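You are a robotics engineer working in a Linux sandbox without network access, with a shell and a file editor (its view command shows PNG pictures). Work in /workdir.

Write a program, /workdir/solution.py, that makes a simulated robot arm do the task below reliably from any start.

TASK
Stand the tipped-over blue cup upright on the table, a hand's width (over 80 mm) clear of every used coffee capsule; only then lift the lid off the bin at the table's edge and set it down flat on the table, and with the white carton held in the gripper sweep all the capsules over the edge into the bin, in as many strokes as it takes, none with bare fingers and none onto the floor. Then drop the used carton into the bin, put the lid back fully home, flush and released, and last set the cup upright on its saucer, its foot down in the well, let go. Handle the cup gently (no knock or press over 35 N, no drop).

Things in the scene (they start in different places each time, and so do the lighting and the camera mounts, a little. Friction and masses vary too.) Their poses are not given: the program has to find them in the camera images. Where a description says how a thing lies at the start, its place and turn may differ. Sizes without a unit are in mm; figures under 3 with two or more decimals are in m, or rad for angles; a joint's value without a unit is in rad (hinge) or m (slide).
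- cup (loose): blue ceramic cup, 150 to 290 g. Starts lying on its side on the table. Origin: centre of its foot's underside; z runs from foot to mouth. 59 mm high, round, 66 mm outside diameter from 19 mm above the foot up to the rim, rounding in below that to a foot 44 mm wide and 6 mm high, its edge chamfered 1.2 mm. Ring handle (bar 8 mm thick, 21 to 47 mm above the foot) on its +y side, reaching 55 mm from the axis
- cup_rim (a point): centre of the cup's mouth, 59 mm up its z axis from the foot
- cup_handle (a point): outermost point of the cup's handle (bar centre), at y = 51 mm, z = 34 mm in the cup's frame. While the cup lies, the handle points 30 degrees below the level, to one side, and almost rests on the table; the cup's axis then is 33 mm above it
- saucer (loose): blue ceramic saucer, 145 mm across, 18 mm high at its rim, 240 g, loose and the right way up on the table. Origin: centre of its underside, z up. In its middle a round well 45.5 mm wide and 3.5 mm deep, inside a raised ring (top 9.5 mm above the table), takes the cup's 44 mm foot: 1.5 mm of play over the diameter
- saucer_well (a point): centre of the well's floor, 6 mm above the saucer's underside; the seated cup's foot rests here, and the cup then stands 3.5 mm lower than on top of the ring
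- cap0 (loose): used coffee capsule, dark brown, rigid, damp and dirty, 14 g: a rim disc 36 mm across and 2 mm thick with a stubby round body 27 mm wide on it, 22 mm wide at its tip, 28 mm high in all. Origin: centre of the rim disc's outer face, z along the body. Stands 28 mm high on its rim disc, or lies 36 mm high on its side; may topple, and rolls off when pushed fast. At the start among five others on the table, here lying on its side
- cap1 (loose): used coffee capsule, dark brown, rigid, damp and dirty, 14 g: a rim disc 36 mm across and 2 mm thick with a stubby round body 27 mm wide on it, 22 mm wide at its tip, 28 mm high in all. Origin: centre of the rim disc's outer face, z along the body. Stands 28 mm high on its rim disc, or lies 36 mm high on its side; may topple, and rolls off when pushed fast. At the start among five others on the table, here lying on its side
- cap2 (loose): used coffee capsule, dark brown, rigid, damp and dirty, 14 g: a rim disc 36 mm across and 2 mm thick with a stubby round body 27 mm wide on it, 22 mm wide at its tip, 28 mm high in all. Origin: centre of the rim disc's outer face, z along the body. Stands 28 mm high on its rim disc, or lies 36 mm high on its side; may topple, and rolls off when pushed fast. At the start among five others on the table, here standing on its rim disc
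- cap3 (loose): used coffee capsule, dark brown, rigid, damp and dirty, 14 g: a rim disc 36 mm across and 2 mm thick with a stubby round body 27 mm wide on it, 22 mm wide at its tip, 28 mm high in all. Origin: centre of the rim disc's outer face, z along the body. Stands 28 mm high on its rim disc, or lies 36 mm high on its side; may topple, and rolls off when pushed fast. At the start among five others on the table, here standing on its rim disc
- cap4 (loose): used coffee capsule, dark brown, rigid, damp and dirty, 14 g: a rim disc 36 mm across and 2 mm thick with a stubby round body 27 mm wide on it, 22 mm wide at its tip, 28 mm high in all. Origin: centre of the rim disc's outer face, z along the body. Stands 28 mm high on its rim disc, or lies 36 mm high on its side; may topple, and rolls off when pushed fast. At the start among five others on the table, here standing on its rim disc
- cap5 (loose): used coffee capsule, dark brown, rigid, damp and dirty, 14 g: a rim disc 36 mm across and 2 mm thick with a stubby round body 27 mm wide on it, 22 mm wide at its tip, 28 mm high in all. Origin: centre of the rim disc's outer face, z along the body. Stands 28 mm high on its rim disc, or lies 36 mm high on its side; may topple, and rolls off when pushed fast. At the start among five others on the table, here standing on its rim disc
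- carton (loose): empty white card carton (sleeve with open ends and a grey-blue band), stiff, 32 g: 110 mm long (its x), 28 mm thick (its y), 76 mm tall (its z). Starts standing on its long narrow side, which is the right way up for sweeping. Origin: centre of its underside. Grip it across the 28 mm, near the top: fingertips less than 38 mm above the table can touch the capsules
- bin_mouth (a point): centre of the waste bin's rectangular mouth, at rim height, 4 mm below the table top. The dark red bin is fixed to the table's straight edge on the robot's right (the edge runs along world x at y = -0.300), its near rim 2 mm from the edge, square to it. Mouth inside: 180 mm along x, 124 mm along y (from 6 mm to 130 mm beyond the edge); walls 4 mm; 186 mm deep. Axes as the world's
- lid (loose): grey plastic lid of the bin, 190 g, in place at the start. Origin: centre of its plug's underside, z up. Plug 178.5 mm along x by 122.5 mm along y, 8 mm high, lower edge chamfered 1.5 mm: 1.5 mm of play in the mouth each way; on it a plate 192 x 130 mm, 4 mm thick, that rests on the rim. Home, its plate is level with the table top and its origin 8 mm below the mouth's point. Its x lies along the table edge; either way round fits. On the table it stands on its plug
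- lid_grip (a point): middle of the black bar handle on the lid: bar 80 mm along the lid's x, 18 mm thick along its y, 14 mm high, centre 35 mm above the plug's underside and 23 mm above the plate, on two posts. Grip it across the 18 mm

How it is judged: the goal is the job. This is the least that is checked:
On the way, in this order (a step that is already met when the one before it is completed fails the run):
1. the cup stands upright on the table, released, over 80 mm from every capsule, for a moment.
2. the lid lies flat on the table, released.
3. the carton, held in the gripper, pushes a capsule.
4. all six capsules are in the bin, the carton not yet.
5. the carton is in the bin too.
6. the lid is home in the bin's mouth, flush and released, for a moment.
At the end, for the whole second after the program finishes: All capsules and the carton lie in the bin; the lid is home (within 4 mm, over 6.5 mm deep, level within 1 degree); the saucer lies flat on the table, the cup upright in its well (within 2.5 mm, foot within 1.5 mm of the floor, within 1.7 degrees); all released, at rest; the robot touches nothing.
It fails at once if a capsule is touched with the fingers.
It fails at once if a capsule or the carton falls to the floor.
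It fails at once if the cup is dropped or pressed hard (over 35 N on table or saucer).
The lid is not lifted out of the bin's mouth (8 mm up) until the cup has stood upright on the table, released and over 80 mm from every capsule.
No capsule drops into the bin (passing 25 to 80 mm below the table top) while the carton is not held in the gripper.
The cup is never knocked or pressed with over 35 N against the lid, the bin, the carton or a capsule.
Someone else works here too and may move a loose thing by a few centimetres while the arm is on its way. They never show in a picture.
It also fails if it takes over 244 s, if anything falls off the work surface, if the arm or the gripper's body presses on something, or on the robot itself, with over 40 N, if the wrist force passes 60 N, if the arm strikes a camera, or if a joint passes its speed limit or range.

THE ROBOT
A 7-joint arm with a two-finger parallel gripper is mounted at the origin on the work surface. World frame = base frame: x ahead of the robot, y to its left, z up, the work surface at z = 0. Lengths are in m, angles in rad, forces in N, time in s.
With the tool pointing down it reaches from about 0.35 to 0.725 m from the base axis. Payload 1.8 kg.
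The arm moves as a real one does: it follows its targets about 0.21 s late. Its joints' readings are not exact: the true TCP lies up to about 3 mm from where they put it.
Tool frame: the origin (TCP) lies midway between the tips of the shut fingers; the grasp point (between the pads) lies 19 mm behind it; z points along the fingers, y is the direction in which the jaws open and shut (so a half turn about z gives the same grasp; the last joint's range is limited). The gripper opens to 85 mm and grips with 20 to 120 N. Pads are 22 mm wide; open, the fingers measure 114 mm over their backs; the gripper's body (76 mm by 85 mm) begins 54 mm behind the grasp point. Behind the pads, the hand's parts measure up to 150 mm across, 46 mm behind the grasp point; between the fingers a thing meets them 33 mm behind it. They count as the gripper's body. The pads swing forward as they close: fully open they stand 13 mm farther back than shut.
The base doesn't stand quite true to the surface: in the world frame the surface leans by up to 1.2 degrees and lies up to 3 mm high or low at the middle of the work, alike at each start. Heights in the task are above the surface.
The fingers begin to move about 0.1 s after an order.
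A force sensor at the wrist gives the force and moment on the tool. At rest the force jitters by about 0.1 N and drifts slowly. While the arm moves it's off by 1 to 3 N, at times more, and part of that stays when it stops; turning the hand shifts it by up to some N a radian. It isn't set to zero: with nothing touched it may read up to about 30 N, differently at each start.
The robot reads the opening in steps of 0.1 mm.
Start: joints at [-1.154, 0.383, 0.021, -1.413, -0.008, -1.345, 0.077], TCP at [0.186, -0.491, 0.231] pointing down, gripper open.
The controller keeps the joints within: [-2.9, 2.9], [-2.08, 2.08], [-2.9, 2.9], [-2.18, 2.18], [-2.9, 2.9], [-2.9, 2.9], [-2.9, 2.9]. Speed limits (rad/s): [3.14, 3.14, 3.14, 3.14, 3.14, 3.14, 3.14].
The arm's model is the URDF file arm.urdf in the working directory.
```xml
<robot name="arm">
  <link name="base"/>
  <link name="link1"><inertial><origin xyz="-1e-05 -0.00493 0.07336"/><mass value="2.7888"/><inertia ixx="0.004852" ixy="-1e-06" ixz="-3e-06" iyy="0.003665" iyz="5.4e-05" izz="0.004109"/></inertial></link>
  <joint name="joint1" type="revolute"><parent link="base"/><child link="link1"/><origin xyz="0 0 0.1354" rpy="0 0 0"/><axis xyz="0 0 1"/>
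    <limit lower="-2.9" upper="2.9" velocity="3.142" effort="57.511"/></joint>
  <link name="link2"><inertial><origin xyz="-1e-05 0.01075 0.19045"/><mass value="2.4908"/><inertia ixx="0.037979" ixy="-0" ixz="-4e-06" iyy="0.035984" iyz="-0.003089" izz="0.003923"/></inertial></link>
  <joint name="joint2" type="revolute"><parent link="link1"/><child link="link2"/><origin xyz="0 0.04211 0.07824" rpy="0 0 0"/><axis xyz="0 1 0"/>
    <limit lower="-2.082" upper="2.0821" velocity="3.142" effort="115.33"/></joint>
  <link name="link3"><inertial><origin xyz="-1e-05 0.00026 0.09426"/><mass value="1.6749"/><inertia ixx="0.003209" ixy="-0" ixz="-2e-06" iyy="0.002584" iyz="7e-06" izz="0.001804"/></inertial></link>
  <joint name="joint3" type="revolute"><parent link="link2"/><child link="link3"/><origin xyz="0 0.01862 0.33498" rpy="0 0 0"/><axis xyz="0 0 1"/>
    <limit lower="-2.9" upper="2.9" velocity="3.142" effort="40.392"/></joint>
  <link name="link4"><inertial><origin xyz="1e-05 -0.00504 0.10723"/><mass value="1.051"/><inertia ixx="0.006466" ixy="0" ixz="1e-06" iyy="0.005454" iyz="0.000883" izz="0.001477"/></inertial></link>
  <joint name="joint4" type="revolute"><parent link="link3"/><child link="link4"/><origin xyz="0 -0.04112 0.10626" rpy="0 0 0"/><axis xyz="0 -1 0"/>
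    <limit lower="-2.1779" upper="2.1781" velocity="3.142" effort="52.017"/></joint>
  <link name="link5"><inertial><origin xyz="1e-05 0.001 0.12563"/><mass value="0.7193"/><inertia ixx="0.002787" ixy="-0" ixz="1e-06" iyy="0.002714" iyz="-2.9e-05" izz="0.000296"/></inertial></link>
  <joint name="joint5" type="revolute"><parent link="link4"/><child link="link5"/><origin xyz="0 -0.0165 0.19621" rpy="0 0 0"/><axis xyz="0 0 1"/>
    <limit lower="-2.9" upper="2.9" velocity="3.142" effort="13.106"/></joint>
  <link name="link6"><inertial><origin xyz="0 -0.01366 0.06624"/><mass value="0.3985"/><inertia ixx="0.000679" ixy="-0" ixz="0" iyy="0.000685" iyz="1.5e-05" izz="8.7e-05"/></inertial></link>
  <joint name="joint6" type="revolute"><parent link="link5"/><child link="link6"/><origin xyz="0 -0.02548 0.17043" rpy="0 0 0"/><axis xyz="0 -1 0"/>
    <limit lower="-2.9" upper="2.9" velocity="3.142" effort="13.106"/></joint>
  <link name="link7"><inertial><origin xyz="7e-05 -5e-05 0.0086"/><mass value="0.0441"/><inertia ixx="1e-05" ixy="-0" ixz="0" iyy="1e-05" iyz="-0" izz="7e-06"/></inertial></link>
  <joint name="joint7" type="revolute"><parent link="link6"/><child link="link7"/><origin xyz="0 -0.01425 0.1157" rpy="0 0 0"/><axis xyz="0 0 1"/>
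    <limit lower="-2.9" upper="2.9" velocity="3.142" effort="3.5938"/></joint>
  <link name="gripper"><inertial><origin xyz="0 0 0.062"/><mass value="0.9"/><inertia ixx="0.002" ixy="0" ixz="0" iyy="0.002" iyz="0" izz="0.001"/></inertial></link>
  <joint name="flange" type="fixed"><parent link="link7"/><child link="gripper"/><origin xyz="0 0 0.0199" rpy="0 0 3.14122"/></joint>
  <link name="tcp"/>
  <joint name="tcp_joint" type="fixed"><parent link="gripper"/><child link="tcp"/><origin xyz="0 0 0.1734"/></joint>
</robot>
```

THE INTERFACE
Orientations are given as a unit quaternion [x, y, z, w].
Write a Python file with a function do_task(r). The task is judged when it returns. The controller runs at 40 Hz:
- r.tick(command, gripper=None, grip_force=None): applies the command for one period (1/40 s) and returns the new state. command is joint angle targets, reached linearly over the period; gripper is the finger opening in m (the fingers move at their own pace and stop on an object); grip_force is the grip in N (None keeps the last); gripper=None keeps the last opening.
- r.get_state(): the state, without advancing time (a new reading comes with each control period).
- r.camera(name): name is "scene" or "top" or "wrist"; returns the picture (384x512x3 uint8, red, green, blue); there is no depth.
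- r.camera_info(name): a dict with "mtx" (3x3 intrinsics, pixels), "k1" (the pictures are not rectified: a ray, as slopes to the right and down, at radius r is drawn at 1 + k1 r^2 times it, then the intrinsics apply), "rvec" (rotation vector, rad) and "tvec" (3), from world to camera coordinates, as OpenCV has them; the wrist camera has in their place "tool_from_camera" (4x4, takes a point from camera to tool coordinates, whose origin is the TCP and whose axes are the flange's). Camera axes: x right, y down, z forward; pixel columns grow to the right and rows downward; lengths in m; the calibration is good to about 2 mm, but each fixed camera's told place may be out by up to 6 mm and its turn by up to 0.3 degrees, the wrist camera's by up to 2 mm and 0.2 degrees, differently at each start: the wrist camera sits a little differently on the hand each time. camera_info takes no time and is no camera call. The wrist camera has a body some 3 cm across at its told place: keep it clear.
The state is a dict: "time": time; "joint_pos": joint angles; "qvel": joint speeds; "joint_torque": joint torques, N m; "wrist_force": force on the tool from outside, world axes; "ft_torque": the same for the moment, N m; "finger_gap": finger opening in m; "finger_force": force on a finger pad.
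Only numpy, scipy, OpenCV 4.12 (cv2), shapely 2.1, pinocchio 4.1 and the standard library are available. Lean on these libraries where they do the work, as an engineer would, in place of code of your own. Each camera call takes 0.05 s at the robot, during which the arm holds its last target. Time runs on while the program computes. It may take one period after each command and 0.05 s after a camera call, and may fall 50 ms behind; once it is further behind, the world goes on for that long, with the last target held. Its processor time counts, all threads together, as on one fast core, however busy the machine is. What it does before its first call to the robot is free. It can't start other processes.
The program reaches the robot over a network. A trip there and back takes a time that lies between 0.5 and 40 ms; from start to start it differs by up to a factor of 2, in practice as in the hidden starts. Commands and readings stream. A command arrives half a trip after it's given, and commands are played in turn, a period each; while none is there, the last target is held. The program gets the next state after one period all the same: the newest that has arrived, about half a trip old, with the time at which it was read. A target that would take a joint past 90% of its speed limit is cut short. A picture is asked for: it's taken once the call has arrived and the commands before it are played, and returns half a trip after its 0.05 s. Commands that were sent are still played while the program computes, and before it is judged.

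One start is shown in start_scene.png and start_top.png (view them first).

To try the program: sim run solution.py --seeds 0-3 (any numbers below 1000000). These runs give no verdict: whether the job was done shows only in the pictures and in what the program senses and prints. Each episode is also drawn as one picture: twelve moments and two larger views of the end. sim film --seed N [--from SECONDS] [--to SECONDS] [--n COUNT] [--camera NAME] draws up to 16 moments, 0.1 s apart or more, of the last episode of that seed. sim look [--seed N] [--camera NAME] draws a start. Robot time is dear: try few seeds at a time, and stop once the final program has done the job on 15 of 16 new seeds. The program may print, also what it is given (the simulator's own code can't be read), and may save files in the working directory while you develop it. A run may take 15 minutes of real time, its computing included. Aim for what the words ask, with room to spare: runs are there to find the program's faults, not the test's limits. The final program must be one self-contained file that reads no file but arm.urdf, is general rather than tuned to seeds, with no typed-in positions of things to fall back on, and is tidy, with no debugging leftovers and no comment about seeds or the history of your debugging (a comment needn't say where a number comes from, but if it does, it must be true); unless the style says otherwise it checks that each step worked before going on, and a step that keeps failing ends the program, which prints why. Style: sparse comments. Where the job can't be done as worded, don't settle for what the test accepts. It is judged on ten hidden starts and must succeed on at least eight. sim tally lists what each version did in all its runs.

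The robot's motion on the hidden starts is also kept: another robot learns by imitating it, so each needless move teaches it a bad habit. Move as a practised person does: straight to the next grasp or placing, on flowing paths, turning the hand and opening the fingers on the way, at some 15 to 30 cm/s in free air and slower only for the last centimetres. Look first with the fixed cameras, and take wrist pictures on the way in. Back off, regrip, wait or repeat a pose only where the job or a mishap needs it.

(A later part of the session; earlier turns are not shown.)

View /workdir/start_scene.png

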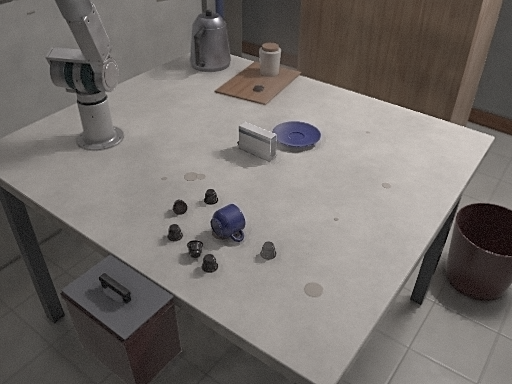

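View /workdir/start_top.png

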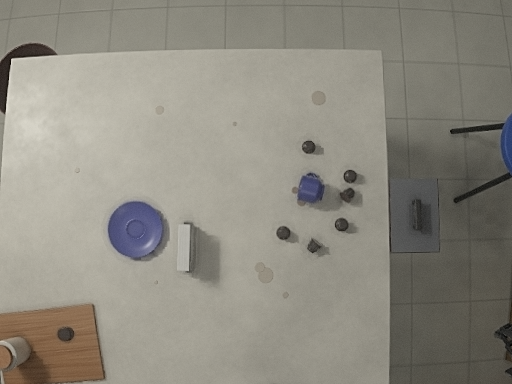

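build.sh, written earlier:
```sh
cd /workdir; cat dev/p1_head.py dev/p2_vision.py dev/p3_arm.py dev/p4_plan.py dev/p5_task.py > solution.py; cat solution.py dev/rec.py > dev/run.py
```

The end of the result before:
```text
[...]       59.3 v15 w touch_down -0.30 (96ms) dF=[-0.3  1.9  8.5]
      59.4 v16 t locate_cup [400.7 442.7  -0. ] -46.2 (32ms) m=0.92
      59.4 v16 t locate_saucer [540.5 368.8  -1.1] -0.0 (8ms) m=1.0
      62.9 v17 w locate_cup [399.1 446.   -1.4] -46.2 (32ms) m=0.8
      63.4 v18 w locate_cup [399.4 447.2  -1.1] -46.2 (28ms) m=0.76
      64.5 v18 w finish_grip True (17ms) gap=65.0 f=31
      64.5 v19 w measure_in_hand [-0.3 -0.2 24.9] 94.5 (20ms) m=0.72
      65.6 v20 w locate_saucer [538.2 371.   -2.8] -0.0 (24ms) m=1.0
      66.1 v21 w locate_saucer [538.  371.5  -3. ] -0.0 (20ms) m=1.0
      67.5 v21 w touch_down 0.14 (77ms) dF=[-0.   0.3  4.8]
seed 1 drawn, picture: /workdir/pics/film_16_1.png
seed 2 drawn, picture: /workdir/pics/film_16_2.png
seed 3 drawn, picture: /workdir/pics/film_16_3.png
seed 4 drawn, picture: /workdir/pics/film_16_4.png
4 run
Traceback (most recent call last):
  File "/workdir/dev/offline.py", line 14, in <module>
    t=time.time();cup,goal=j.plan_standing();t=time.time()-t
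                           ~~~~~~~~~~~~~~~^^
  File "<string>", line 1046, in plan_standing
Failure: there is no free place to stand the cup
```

```bash
cd /workdir; python3 dev/show.py data/run_340.933.pkl 2,5,7,8,11,13,14,15,6 1.15; cp dev/z.png dev/z2.png
cat > dev/snaps.py <<'E'
import sys,pickle
exec(open("solution.py").read())
rows=[]
for f in sys.argv[1:]:
    S=pickle.load(open(f,"rb"))["snaps"];row=[];last=0
    for t,im,P,tool in S:
        if t-last>1.5 and row: rows.append(row);row=[]
        last=t;v=View(im,P,None,tool);pl=levelled(tool,.014)@shift(y=-.035)
        g=v.from_above(im,pl,45,.002)[::-1,:,::-1][15:80].copy();g=cv2.resize(g,None,fx=1.5,fy=1.5)
        cv2.putText(g,f"{t:.1f} {tool[1,3]*1e3+300:.0f}",(1,10),0,.35,(0,0,255));row.append(g)
    rows.append(row)
n=max(map(len,rows));cv2.imwrite("dev/z.png",np.vstack([np.hstack(r+[r[0]*0]*(n-len(r))) for r in rows]))
E
python3 dev/snaps.py data/run_346.821.pkl data/run_333.036.pkl data/run_347.086.pkl data/run_340.933.pkl
```

View /workdir/dev/z2.png

View /workdir/dev/z.png

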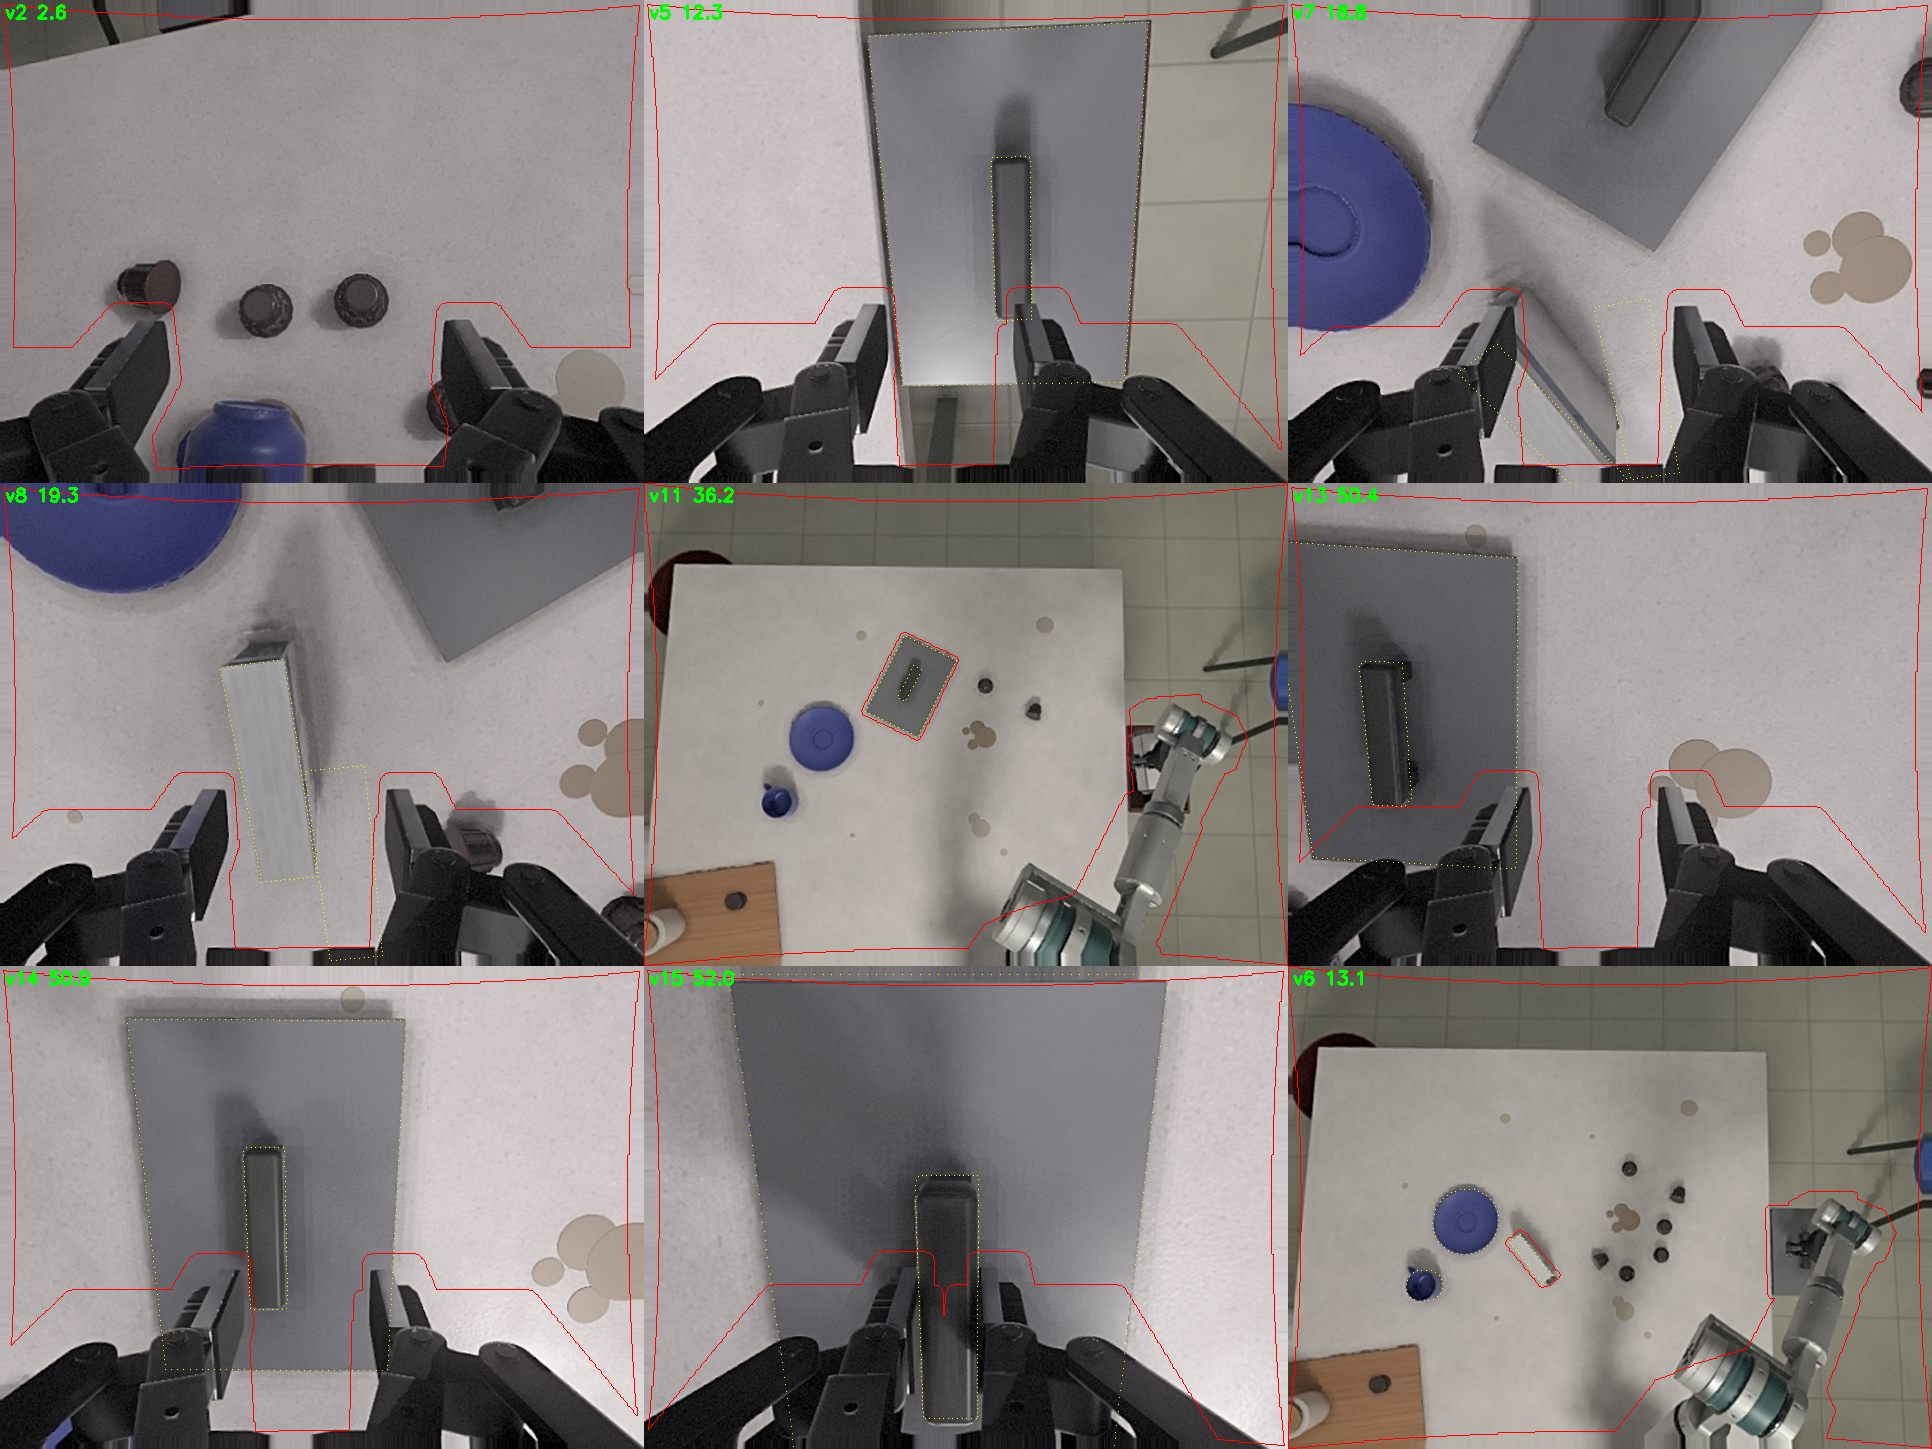

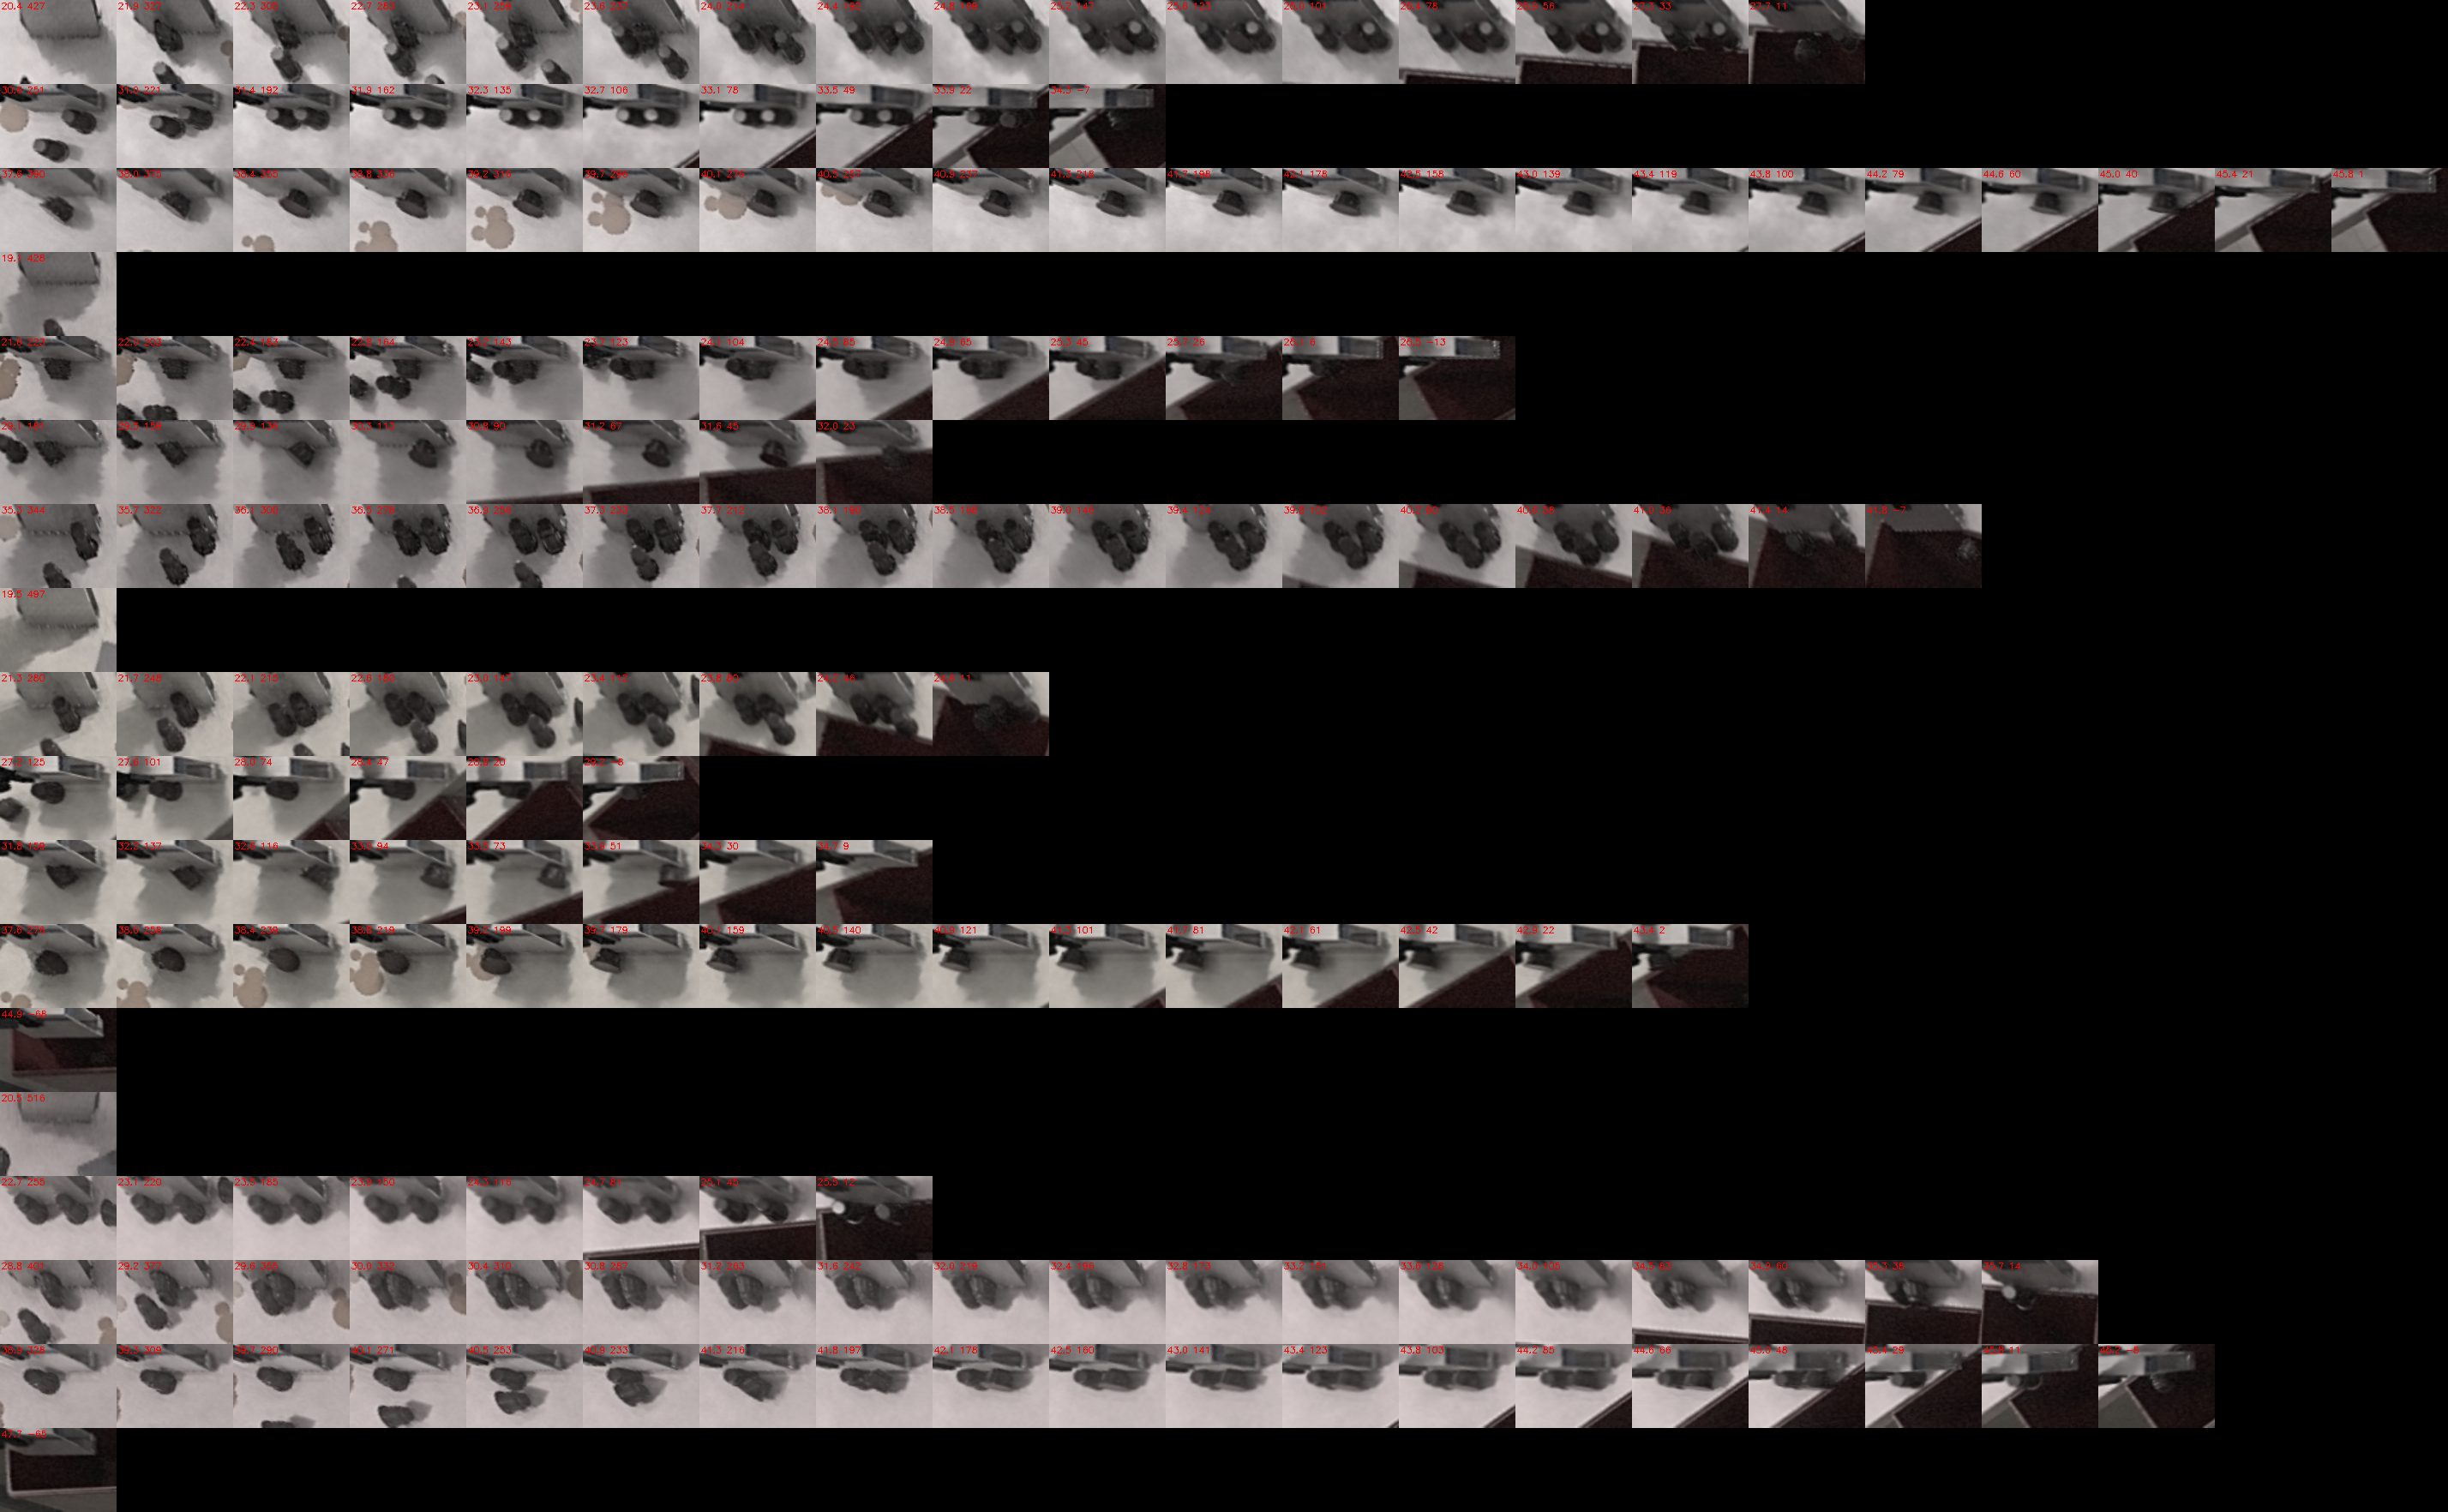

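```bash
cd /workdir; cat > dev/elbow.py <<'E'
import sys,pickle
exec(open("solution.py").read())
K=Kinematics();out=[]
BOX={3:box((-.05,.05),(-.055,.115),(.0,.16)),2:box((-.055,.055),(-.05,.07),(0,.34)),4:box((-.045,.045),(-.05,.04),(-.04,.2)),5:box((-.035,.035),(-.05,.035),(0,.2)),6:box((-.04,.04),(-.045,.065),(-.04,.12))}
for f,i in(("340.933",11),("340.933",6),("340.933",9),("333.036",7),("333.036",10),("333.036",1)):
    R=pickle.load(open(f"data/run_{f}.pkl","rb"));d=R["views"][i];v=View(d["image"],d["P"],d["clear"],None)
    q=min(R["ticks"],key=lambda t:abs(t[1]["time"]-d["t"]))[1]["joint_pos"];K.forward(q)
    im=cv2.resize(v.image[...,::-1],None,fx=1.5,fy=1.5)
    for j,b in BOX.items():
        T=TABLE_FROM_BASE@K.data.oMi[j].homogeneous;cv2.polylines(im,[cv2.convexHull((v.project(apply(T,b))*1.5).astype(np.int32))],True,(0,255,255) if j==3 else (0,0,255),1)
        if j==3:
          for k,c in enumerate([(0,0,255),(0,255,0),(255,0,0)]):cv2.line(im,*(v.project(apply(T,np.array([[0,0,0],np.eye(3)[k]*.1])))*1.5).astype(int).tolist(),c,2)
    out.append(im[:,170:] if i>1 else im[:,:670])
cv2.imwrite("dev/z.png",np.vstack([np.hstack(out[:3]),np.hstack(out[3:])]))
for f in("331.375","346.821","347.086","340.933"):
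    R=pickle.load(open(f"data/run_{f}.pkl","rb"));ts=np.array([t[1]["time"] for t in R["ticks"]])
    print([round(d["t"]-ts[ts<d["t"]].max(),3) for d in R["views"][2:]])
    i=max(k for k,d in enumerate(R["views"]) if d["fits"] and len(d["fits"][0][0][0])==len(CUP_BODY));d=R["views"][i];print(np.round((inv(d["tool"])@d["fits"][0][1])[:3,3]*1e3,1),[e for t,k,e in R["ev"] if k==i])
E
python3 dev/elbow.py
```

View /workdir/dev/z.png

```text
[np.float64(0.058), np.float64(0.058), np.float64(0.058), np.float64(0.067), np.float64(0.058), np.float64(0.058), np.float64(0.058), np.float64(0.058), np.float64(0.067), np.float64(0.058), np.float64(0.058), np.float64(0.058), np.float64(0.058), np.float64(0.067), np.float64(0.058), np.float64(0.058), np.float64(0.058), np.float64(0.058), np.float64(0.067), np.float64(0.058), np.float64(0.058), np.float64(0.058), np.float64(0.058)]
[ 0.6  0.5 24. ] ['measure_in_hand [-0.7  0.5 24.7] 68.0 (28ms) m=0.71']
[np.float64(0.067), np.float64(0.058), np.float64(0.067), np.float64(0.058), np.float64(0.067), np.float64(0.058), np.float64(0.067), np.float64(0.058), np.float64(0.067), np.float64(0.058), np.float64(0.058), np.float64(0.058), np.float64(0.058), np.float64(0.058), np.float64(0.058), np.float64(0.058), np.float64(0.058), np.float64(0.058), np.float64(0.058), np.float64(0.058)]
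[ 0.2 -1.5 25.4] ['measure_in_hand [-0.4 -1.5 25.1] 70.6 (20ms) m=0.7']
[np.float64(0.067), np.float64(0.058), np.float64(0.058), np.float64(0.067), np.float64(0.058), np.float64(0.067), np.float64(0.058), np.float64(0.058), np.float64(0.067), np.float64(0.058), np.float64(0.058), np.float64(0.067), np.float64(0.058), np.float64(0.058), np.float64(0.058), np.float64(0.067), np.float64(0.058), np.float64(0.067), np.float64(0.058), np.float64(0.058), np.float64(0.067), np.float64(0.058), np.float64(0.067)]
[-0.3 -0.3 24.8] ['measure_in_hand [-0.2 -0.3 24.8] 55.7 (20ms) m=0.91']
[np.float64(0.05), np.float64(0.058), np.float64(0.05), np.float64(0.058), np.float64(0.05), np.float64(0.058), np.float64(0.05), np.float64(0.05), np.float64(0.058), np.float64(0.05), np.float64(0.058), np.float64(0.058), np.float64(0.05), np.float64(0.058), np.float64(0.05), np.float64(0.05), np.float64(0.058), np.float64(0.05), np.float64(0.058), np.float64(0.05)]
[-0.3 -0.2 27.1] ['measure_in_hand [-0.3 -0.2 24.9] 94.5 (20ms) m=0.72']
```

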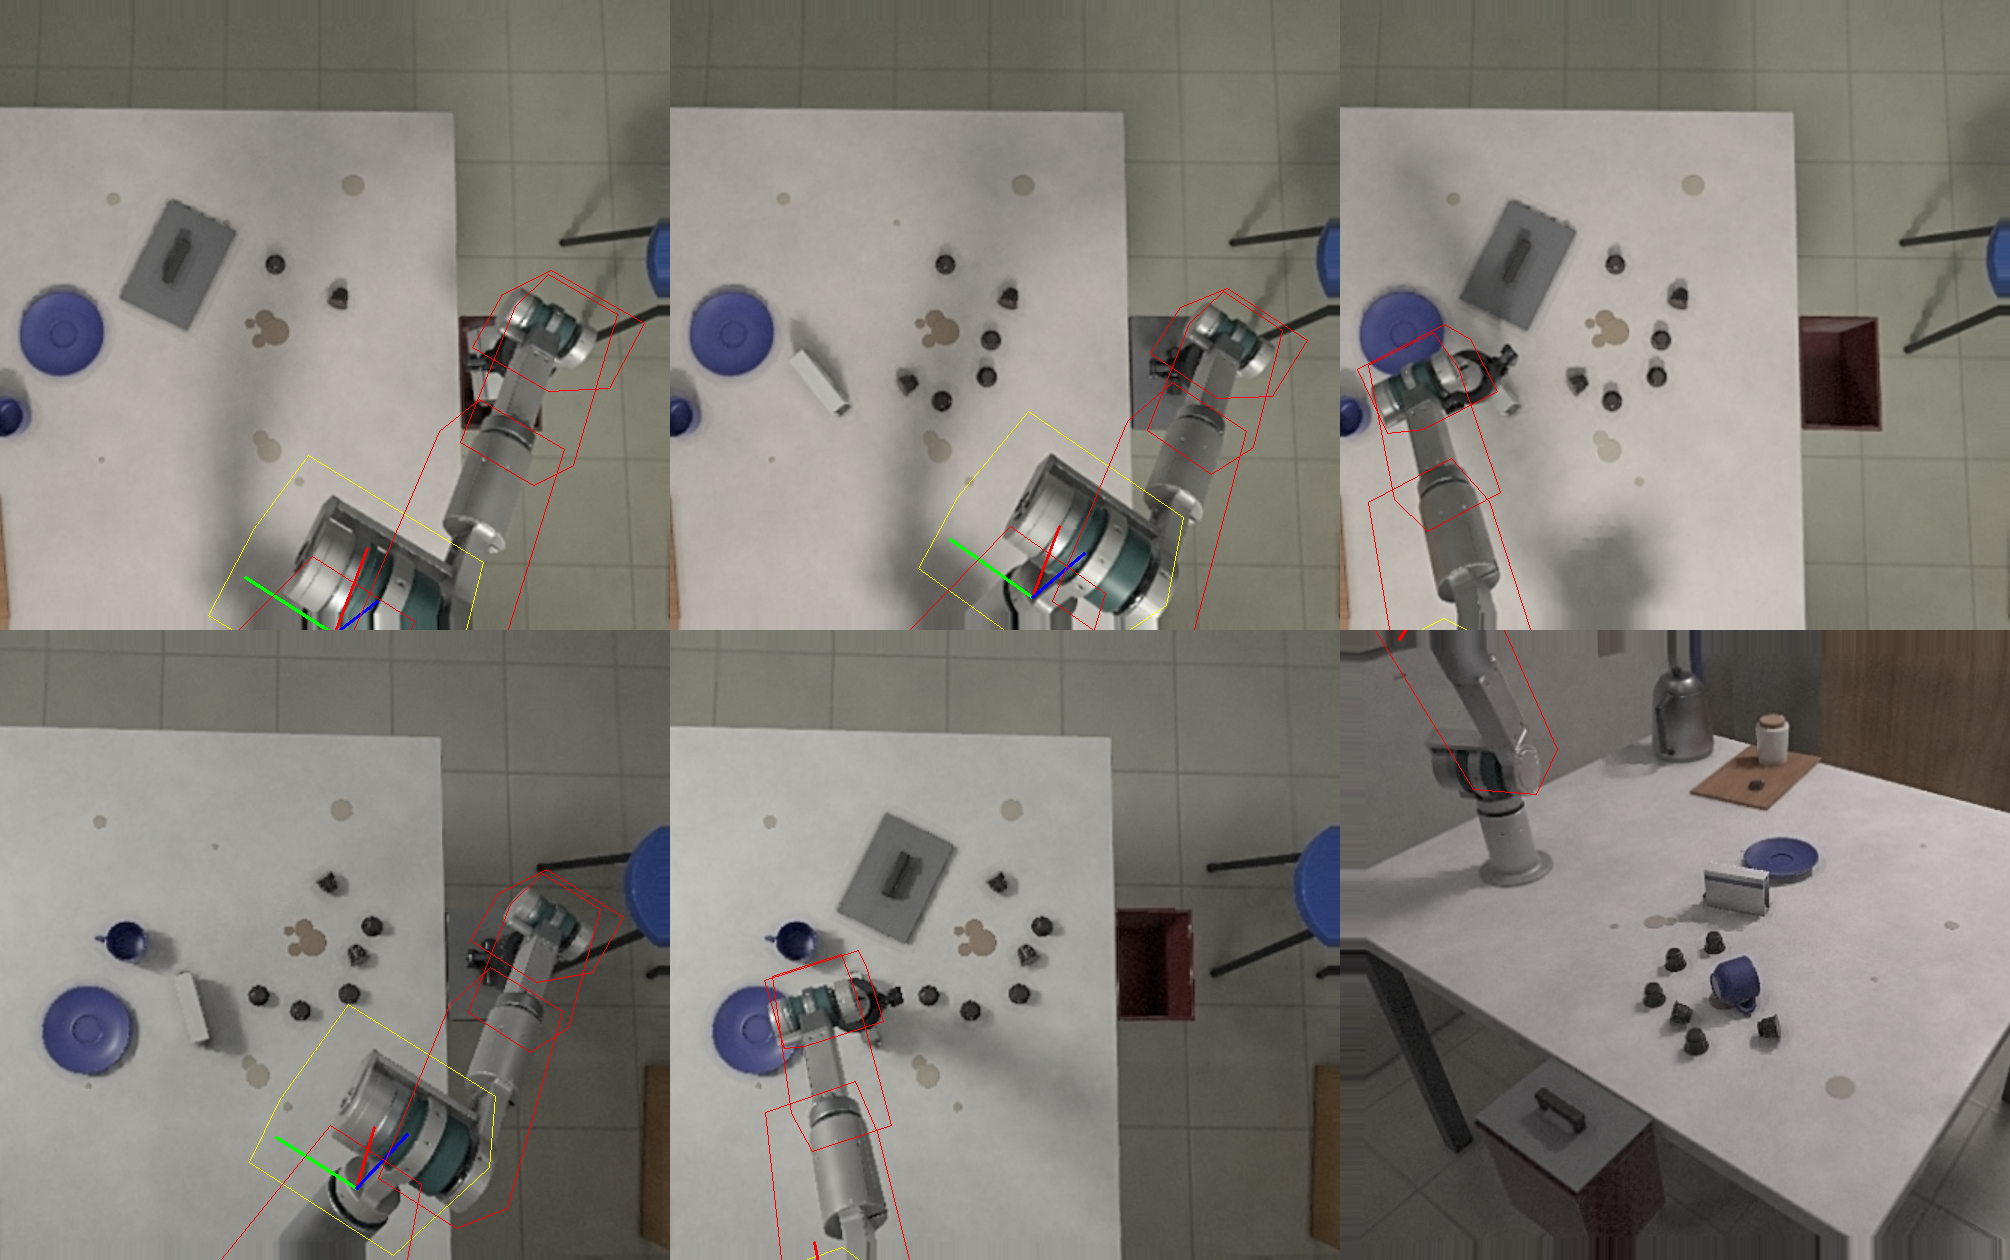

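```bash
cd /workdir; python3 - <<'E'
def sub(f,*pairs):
    s=open(f).read()
    for a,b in pairs:
        assert s.count(a)==1,(f,a,s.count(a));s=s.replace(a,b)
    open(f,"w").write(s)
def cut(f,a,b,new):
    s=open(f).read();i=s.index(a);j=s.index(b,i) if b else len(s);open(f,"w").write(s[:i]+new+s[j:])
f="dev/p3_arm.py"
cut(f,"    def joint_points","    def inverse",'''    def link_corners(self, q):
        pin.forwardKinematics(self.model, self.data, q)
        return [apply(TABLE_FROM_BASE @ self.data.oMi[link].homogeneous, corners) for link, corners in LINKS.items()]

''')
cut(f,"            joints = self.kinematics.joint_points","        return view\n\n\n",'''            for corners in self.kinematics.link_corners(q):
                view.cover(corners, 1)
''')
sub(f,("FULLY_OPEN = 0.085\n",'''FULLY_OPEN = 0.085
LINKS = {2: box((-0.055, 0.055), (-0.05, 0.07), (0, 0.34)), 3: box((-0.05, 0.05), (-0.09, 0.08), (0, 0.16)),
         4: box((-0.045, 0.045), (-0.06, 0.03), (-0.04, 0.2)), 5: box((-0.035, 0.035), (-0.06, 0.03), (0, 0.2)),
         6: box((-0.04, 0.04), (-0.07, 0.07), (-0.04, 0.12))}
'''))
f="dev/p2_vision.py"
cut(f,"def find_clutter",None,'''def find_clutter(top):
    """Outlines of the strongly coloured or very dark things on the table."""
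    step, half = 0.008, 65
    plane = shift(np.mean(REACH) - 0.15, EDGE_Y + 0.02 + half * step)
    red, green, blue = (top.from_above(c, plane, half, step) for c in top.rgb)
    grey = (red + green + blue) / 3
    odd = ((np.abs(red - blue) > 0.4 * grey) | (grey < 0.4 * np.median(grey))).astype(np.uint8)
    odd = cv2.morphologyEx(odd & top.from_above(top.clear, plane, half, step), cv2.MORPH_OPEN, disc(1.5))
    contours = cv2.findContours(odd, cv2.RETR_EXTERNAL, cv2.CHAIN_APPROX_SIMPLE)[0]
    return [shapely.multipoints(plane[:2, 3] + step * (c[:, 0] - half)).convex_hull for c in contours]


''')
sub(f,("    grey = view.from_above(view.grey, plane, half, step)\n    usable","    red = view.from_above(view.rgb[0], plane, half, step)  # coffee stains are faintest in red\n    usable"),
("cv2.blur(grey, (3, 3)), 0), cv2.MORPH_CLOSE","cv2.blur(red, (3, 3)), 0), cv2.MORPH_CLOSE"),("np.clip(grey / np.maximum(table","np.clip(red / np.maximum(table"))
f="dev/p5_task.py"
sub(f,('''        clutter = shapely.points(find_clutter(top))
''',''),('shapely.multipoints(clutter[shapely.distance(clutter, known) > 0.03])','shapely.GeometryCollection([c for c in find_clutter(top) if c.distance(known) > 0.005])'),
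('''                 if c.shade < self.lightest_capsule and not shapely.dwithin(shapely.Point(c.place), self.clutter, 0.04)]''',
'''                 if c.shade < self.lightest_capsule and zone.distance(shapely.Point(c.place)) < 0.07]'''),
('''        found = [c for c in find_capsules(top, np.array''','''        zone = self.sweep_zone()
        found = [c for c in find_capsules(top, np.array'''),
('[:16]:','[:40]:'),('range(-100, 101, 25)','range(-75, 126, 25)'),
('''def standing_grasp''','''def lid_grasp(lid):
    """A little off the bar's middle, so that the camera has one end of the plate in view."""
    return top_grasp(lid, LID_GRIP_Z + (LID_HOME_Z if lid[1, 3] < EDGE_Y else 0)) @ shift(x=0.012)


def standing_grasp'''),
("        goal = top_grasp(spot, LID_GRIP_Z)","        goal = lid_grasp(spot)"),
('''        self.pick("lid", track_lid, lambda lid: top_grasp(lid, LID_GRIP_Z), BAR_W, LID_OPENING, 50, 0.032, self.rise())''','''        self.pick("lid", track_lid, lid_grasp, BAR_W, LID_OPENING, 50, 0.032, self.rise())'''),
('''        held = hand @ self.measure_in_hand(at_height(self.lid, 0), arm.look("wrist"), LID_PARTS, 0.2)''','''        held = hand @ measure_in_hand(arm.look("wrist"), at_height(self.lid, 0), LID_PARTS, 0.2)'''),
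('self.measure_in_hand(at_height(self.cup, 0), arm.look("wrist", masked=False), CUP_PARTS, 1e-4)','measure_in_hand(arm.look("wrist", masked=False), at_height(self.cup, 0), CUP_PARTS, 1e-4)'),
('''        arm.mounts["top"] = shift(*self.lid[:2, 3] - self.home[:2, 3]) @ arm.mounts["top"]
        self.home = levelled(self.lid, LID_HOME_Z)
''','''        wrist = arm.look("wrist")
        self.lid = levelled(wrist.tool @ measure_in_hand(wrist, self.lid, LID_PARTS, 0.2), LID_HOME_Z)
        arm.mounts["top"] = shift(*self.lid[:2, 3] - self.home[:2, 3]) @ arm.mounts["top"]
        self.home = self.lid
'''),
("With the hand on the lid: align","With the hand at the lid: note its home, align"),
('''        arm.finish_release(CARTON_W)
        arm.wait(0.1)
''','''        arm.finish_release(CARTON_W)
        for _ in range(2 * ATTEMPTS):
            view = arm.look("wrist")
            if fit_outline(view, CARTON_PARTS, held_carton(view.tool), spans=(6, 3))[1] < 0.6:
                return
        raise Failure("the carton does not drop into the bin")
'''),
("top.tool @ turn(x=np.pi) @ shift(z=-CARTON_GRIP_Z)","held_carton(top.tool)"),
('''def levelled''','''def held_carton(tool):
    return tool @ turn(x=np.pi) @ shift(z=-CARTON_GRIP_Z)


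def measure_in_hand(view, thing, parts, yaw_sigma):
    """A thing's pose in the tool frame, from close up. Its height is known better than the camera can tell."""
    expected = inv(view.tool) @ thing
    seen = inv(view.tool) @ fit_outline(view, parts, thing, 0.002, yaw_sigma)[0]
    seen[2, 3] = expected[2, 3]
    return seen if distance(seen, expected) < 0.006 else expected


def levelled'''),
("            arm.opening = opening\n            self.reach(name, tracker, grasp_for, clear, lead, direction)","            self.reach(name, tracker, grasp_for, opening, clear, lead, direction)"),
("def reach(self, name, tracker, grasp_for, clear,","def reach(self, name, tracker, grasp_for, opening, clear,"),
)
cut(f,"    def measure_in_hand(self","    # -------- moves","")
cut(f,"        arm.plan(*lead, *ways())\n","        raise Failure(f\"the wrist camera cannot fix the {name}","""        start = arm.pose
        arm.plan(*lead, *ways())
        arm.run(lambda: len(arm.path) == 1 or distance(arm.pose, start) > 0.07)
        arm.opening = opening
        arm.run(lambda: len(arm.path) == 1)
        for attempt in range(2 * ATTEMPTS):
            before, seen = grasp(), tracker(arm.look("wrist"), getattr(self, name))
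            if seen is not None:
                setattr(self, name, seen)
            if attempt and seen is None:
                arm.plan(ways()[0])
                arm.arrive(0.01)
            elif attempt and distance(before, grasp()) < 0.006 and np.linalg.norm(rotation_between(before, grasp())) < 0.2:
                arm.plan(ways()[2])
                arm.arrive(0.005)
                return
            else:
                arm.plan(*ways()[1:])
                arm.run(lambda: len(arm.path) == 1 and distance(arm.pose, grasp()) < clear + 0.02)
""")
cut(f,"        arm.plan(Way(away, APPROACH))\n","        goal = lid_grasp(spot)","""        lead = [Way(away, APPROACH, 0.025), Way(at_height(away, 0.15), FAST, 0.06)]
        spot = self.pick("lid", track_lid, lid_grasp, BAR_W, LID_OPENING, 50, 0.032, lead,
                         meanwhile=self.survey_from_bin)
""")
sub("dev/rec.py",(';wrap(Job,"measure_in_hand"',';wrap(G,"measure_in_hand"'),("SNAP=True","SNAP=False"))
s=open("dev/offline.py").read().replace("len(j.clutter.geoms))","[np.round(g.bounds,2).tolist() for g in j.clutter.geoms],[round(c.shade*100) for c in j.capsules])");open("dev/offline.py","w").write(s)
E
sh dev/build.sh; python3 dev/offline.py
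```

```text
0 lean 41 clr 134 cup [565. 175.   0.] q [ 10.  50.   0. -86. -37. -71. 149.] [ -3.  57.   4. -67.  42. -84.  51.] 111 ms lid [700.  20.] -25 [[0.08, 0.45, 0.26, 0.7]] [36, 37, 38, 38, 38, 40]
     [(0, 'ss', 38), (-40, 'L', 38), (15, 'ssL', 21)]
1 lean 41 clr 30 cup [595. 355.   0.] q [ 21.  44.  -1. -99. -55. -51. 140.] [ 11.  57.   5. -66.  51. -69.  65.] 142 ms lid [680. 200.] 0 [[0.92, 0.75, 0.93, 0.76], [0.08, 0.45, 0.26, 0.72]] [35, 35, 35, 36, 36, 37]
     [(5, 'sLs', 38), (-35, 'ss', 30), (-100, 'L', 23)]
2 lean 41 clr 126 cup [565. 235.   0.] q [ 12.  57.   1. -70. -33. -81. 148.] [   7.   66.    4.  -47.   36. -101.   49.] 102 ms lid [700.  80.] -25 [[0.06, 0.45, 0.27, 0.7]] [33, 33, 33, 34, 34, 41]
     [(-30, 'sL', 40), (-5, 'L', 23), (15, 'sss', 25)]
3 lean 41 clr 101 cup [310. 340.   0.] q [ 21.  50.   2. -83. -36. -74. 151.] [ 31.  52.   3. -78.  28. -91.  31.] 273 ms lid [660. 180.] -25 [[0.79, 0.74, 0.93, 0.76], [0.1, 0.71, 0.13, 0.73], [0.06, 0.45, 0.26, 0.73]] [33, 35, 36, 36, 36, 37]
     [(-5, 'ss', 43), (5, 'sL', 49), (-25, 'Ls', 26)]
4 lean 41 clr 121 cup [640. 250.   0.] q [ 14.  45.  -1. -96. -50. -55. 141.] [  1.  54.   6. -71.  53. -64.  65.] 175 ms lid [660. 100.] 0 [[0.79, 0.75, 0.93, 0.76], [0.09, 0.71, 0.14, 0.74], [0.04, 0.45, 0.26, 0.74]] [34, 34, 35, 36, 36, 43]
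     [(15, 'sss', 48), (-40, 's', 37), (-25, 'L', 28), (-30, 'L', 13)]
5 lean 41 clr 105 cup [355. 445.   0.] q [ 24.  48.   2. -87. -38. -71. 150.] [  45.   73.    3.  -31.   18. -122.   26.] 259 ms lid [640. 220.] 0 [[0.08, 0.66, 0.1, 0.68], [0.1, 0.62, 0.17, 0.65]] [33, 33, 33, 34, 35, 35]
     [(-5, 'ss', 46), (10, 'Ls', 50), (-25, 'Ls', 25)]
6 lean 41 clr 85 cup [325. 325.   0.] q [ 21.  51.   1. -82. -41. -69. 143.] [ 25.  49.   4. -84.  33. -86.  34.] 119 ms lid [620. 200.] 0 [[0.06, 0.45, 0.26, 0.7]] [44, 45, 45, 46, 48, 49]
     [(0, 'ss', 42), (15, 'Ls', 39), (-20, 'Ls', 21)]
7 lean 41 clr 104 cup [610. 280.   0.] q [ 16.  48.   1. -89. -42. -66. 145.] [   8.   70.    4.  -36.   40. -100.   59.] 135 ms lid [660. 100.] -25 [[0.78, 0.75, 0.93, 0.76], [0.05, 0.44, 0.26, 0.72]] [33, 34, 34, 34, 34, 39]
     [(-40, 'sL', 44), (-5, 'Ls', 26), (10, 'ss', 13)]
8 lean 41 clr 44 cup [325. 370.   0.] q [  25.   43.    0. -101.  -51.  -55.  144.] [  21.   42.    4. -101.   54.  -64.   42.] 138 ms lid [660. 220.] 0 [[0.06, 0.45, 0.26, 0.69]] [33, 34, 34, 35, 35, 37]
     [(5, 'sLs', 39), (-20, 's', 29), (-35, 'L', 20), (-25, 's', 9)]
Traceback (most recent call last):
  File "/workdir/dev/offline.py", line 14, in <module>
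    t=time.time();cup,goal=j.plan_standing();t=time.time()-t
                           ~~~~~~~~~~~~~~~^^
  File "<string>", line 1056, in plan_standing
Failure: there is no free place to stand the cup
```

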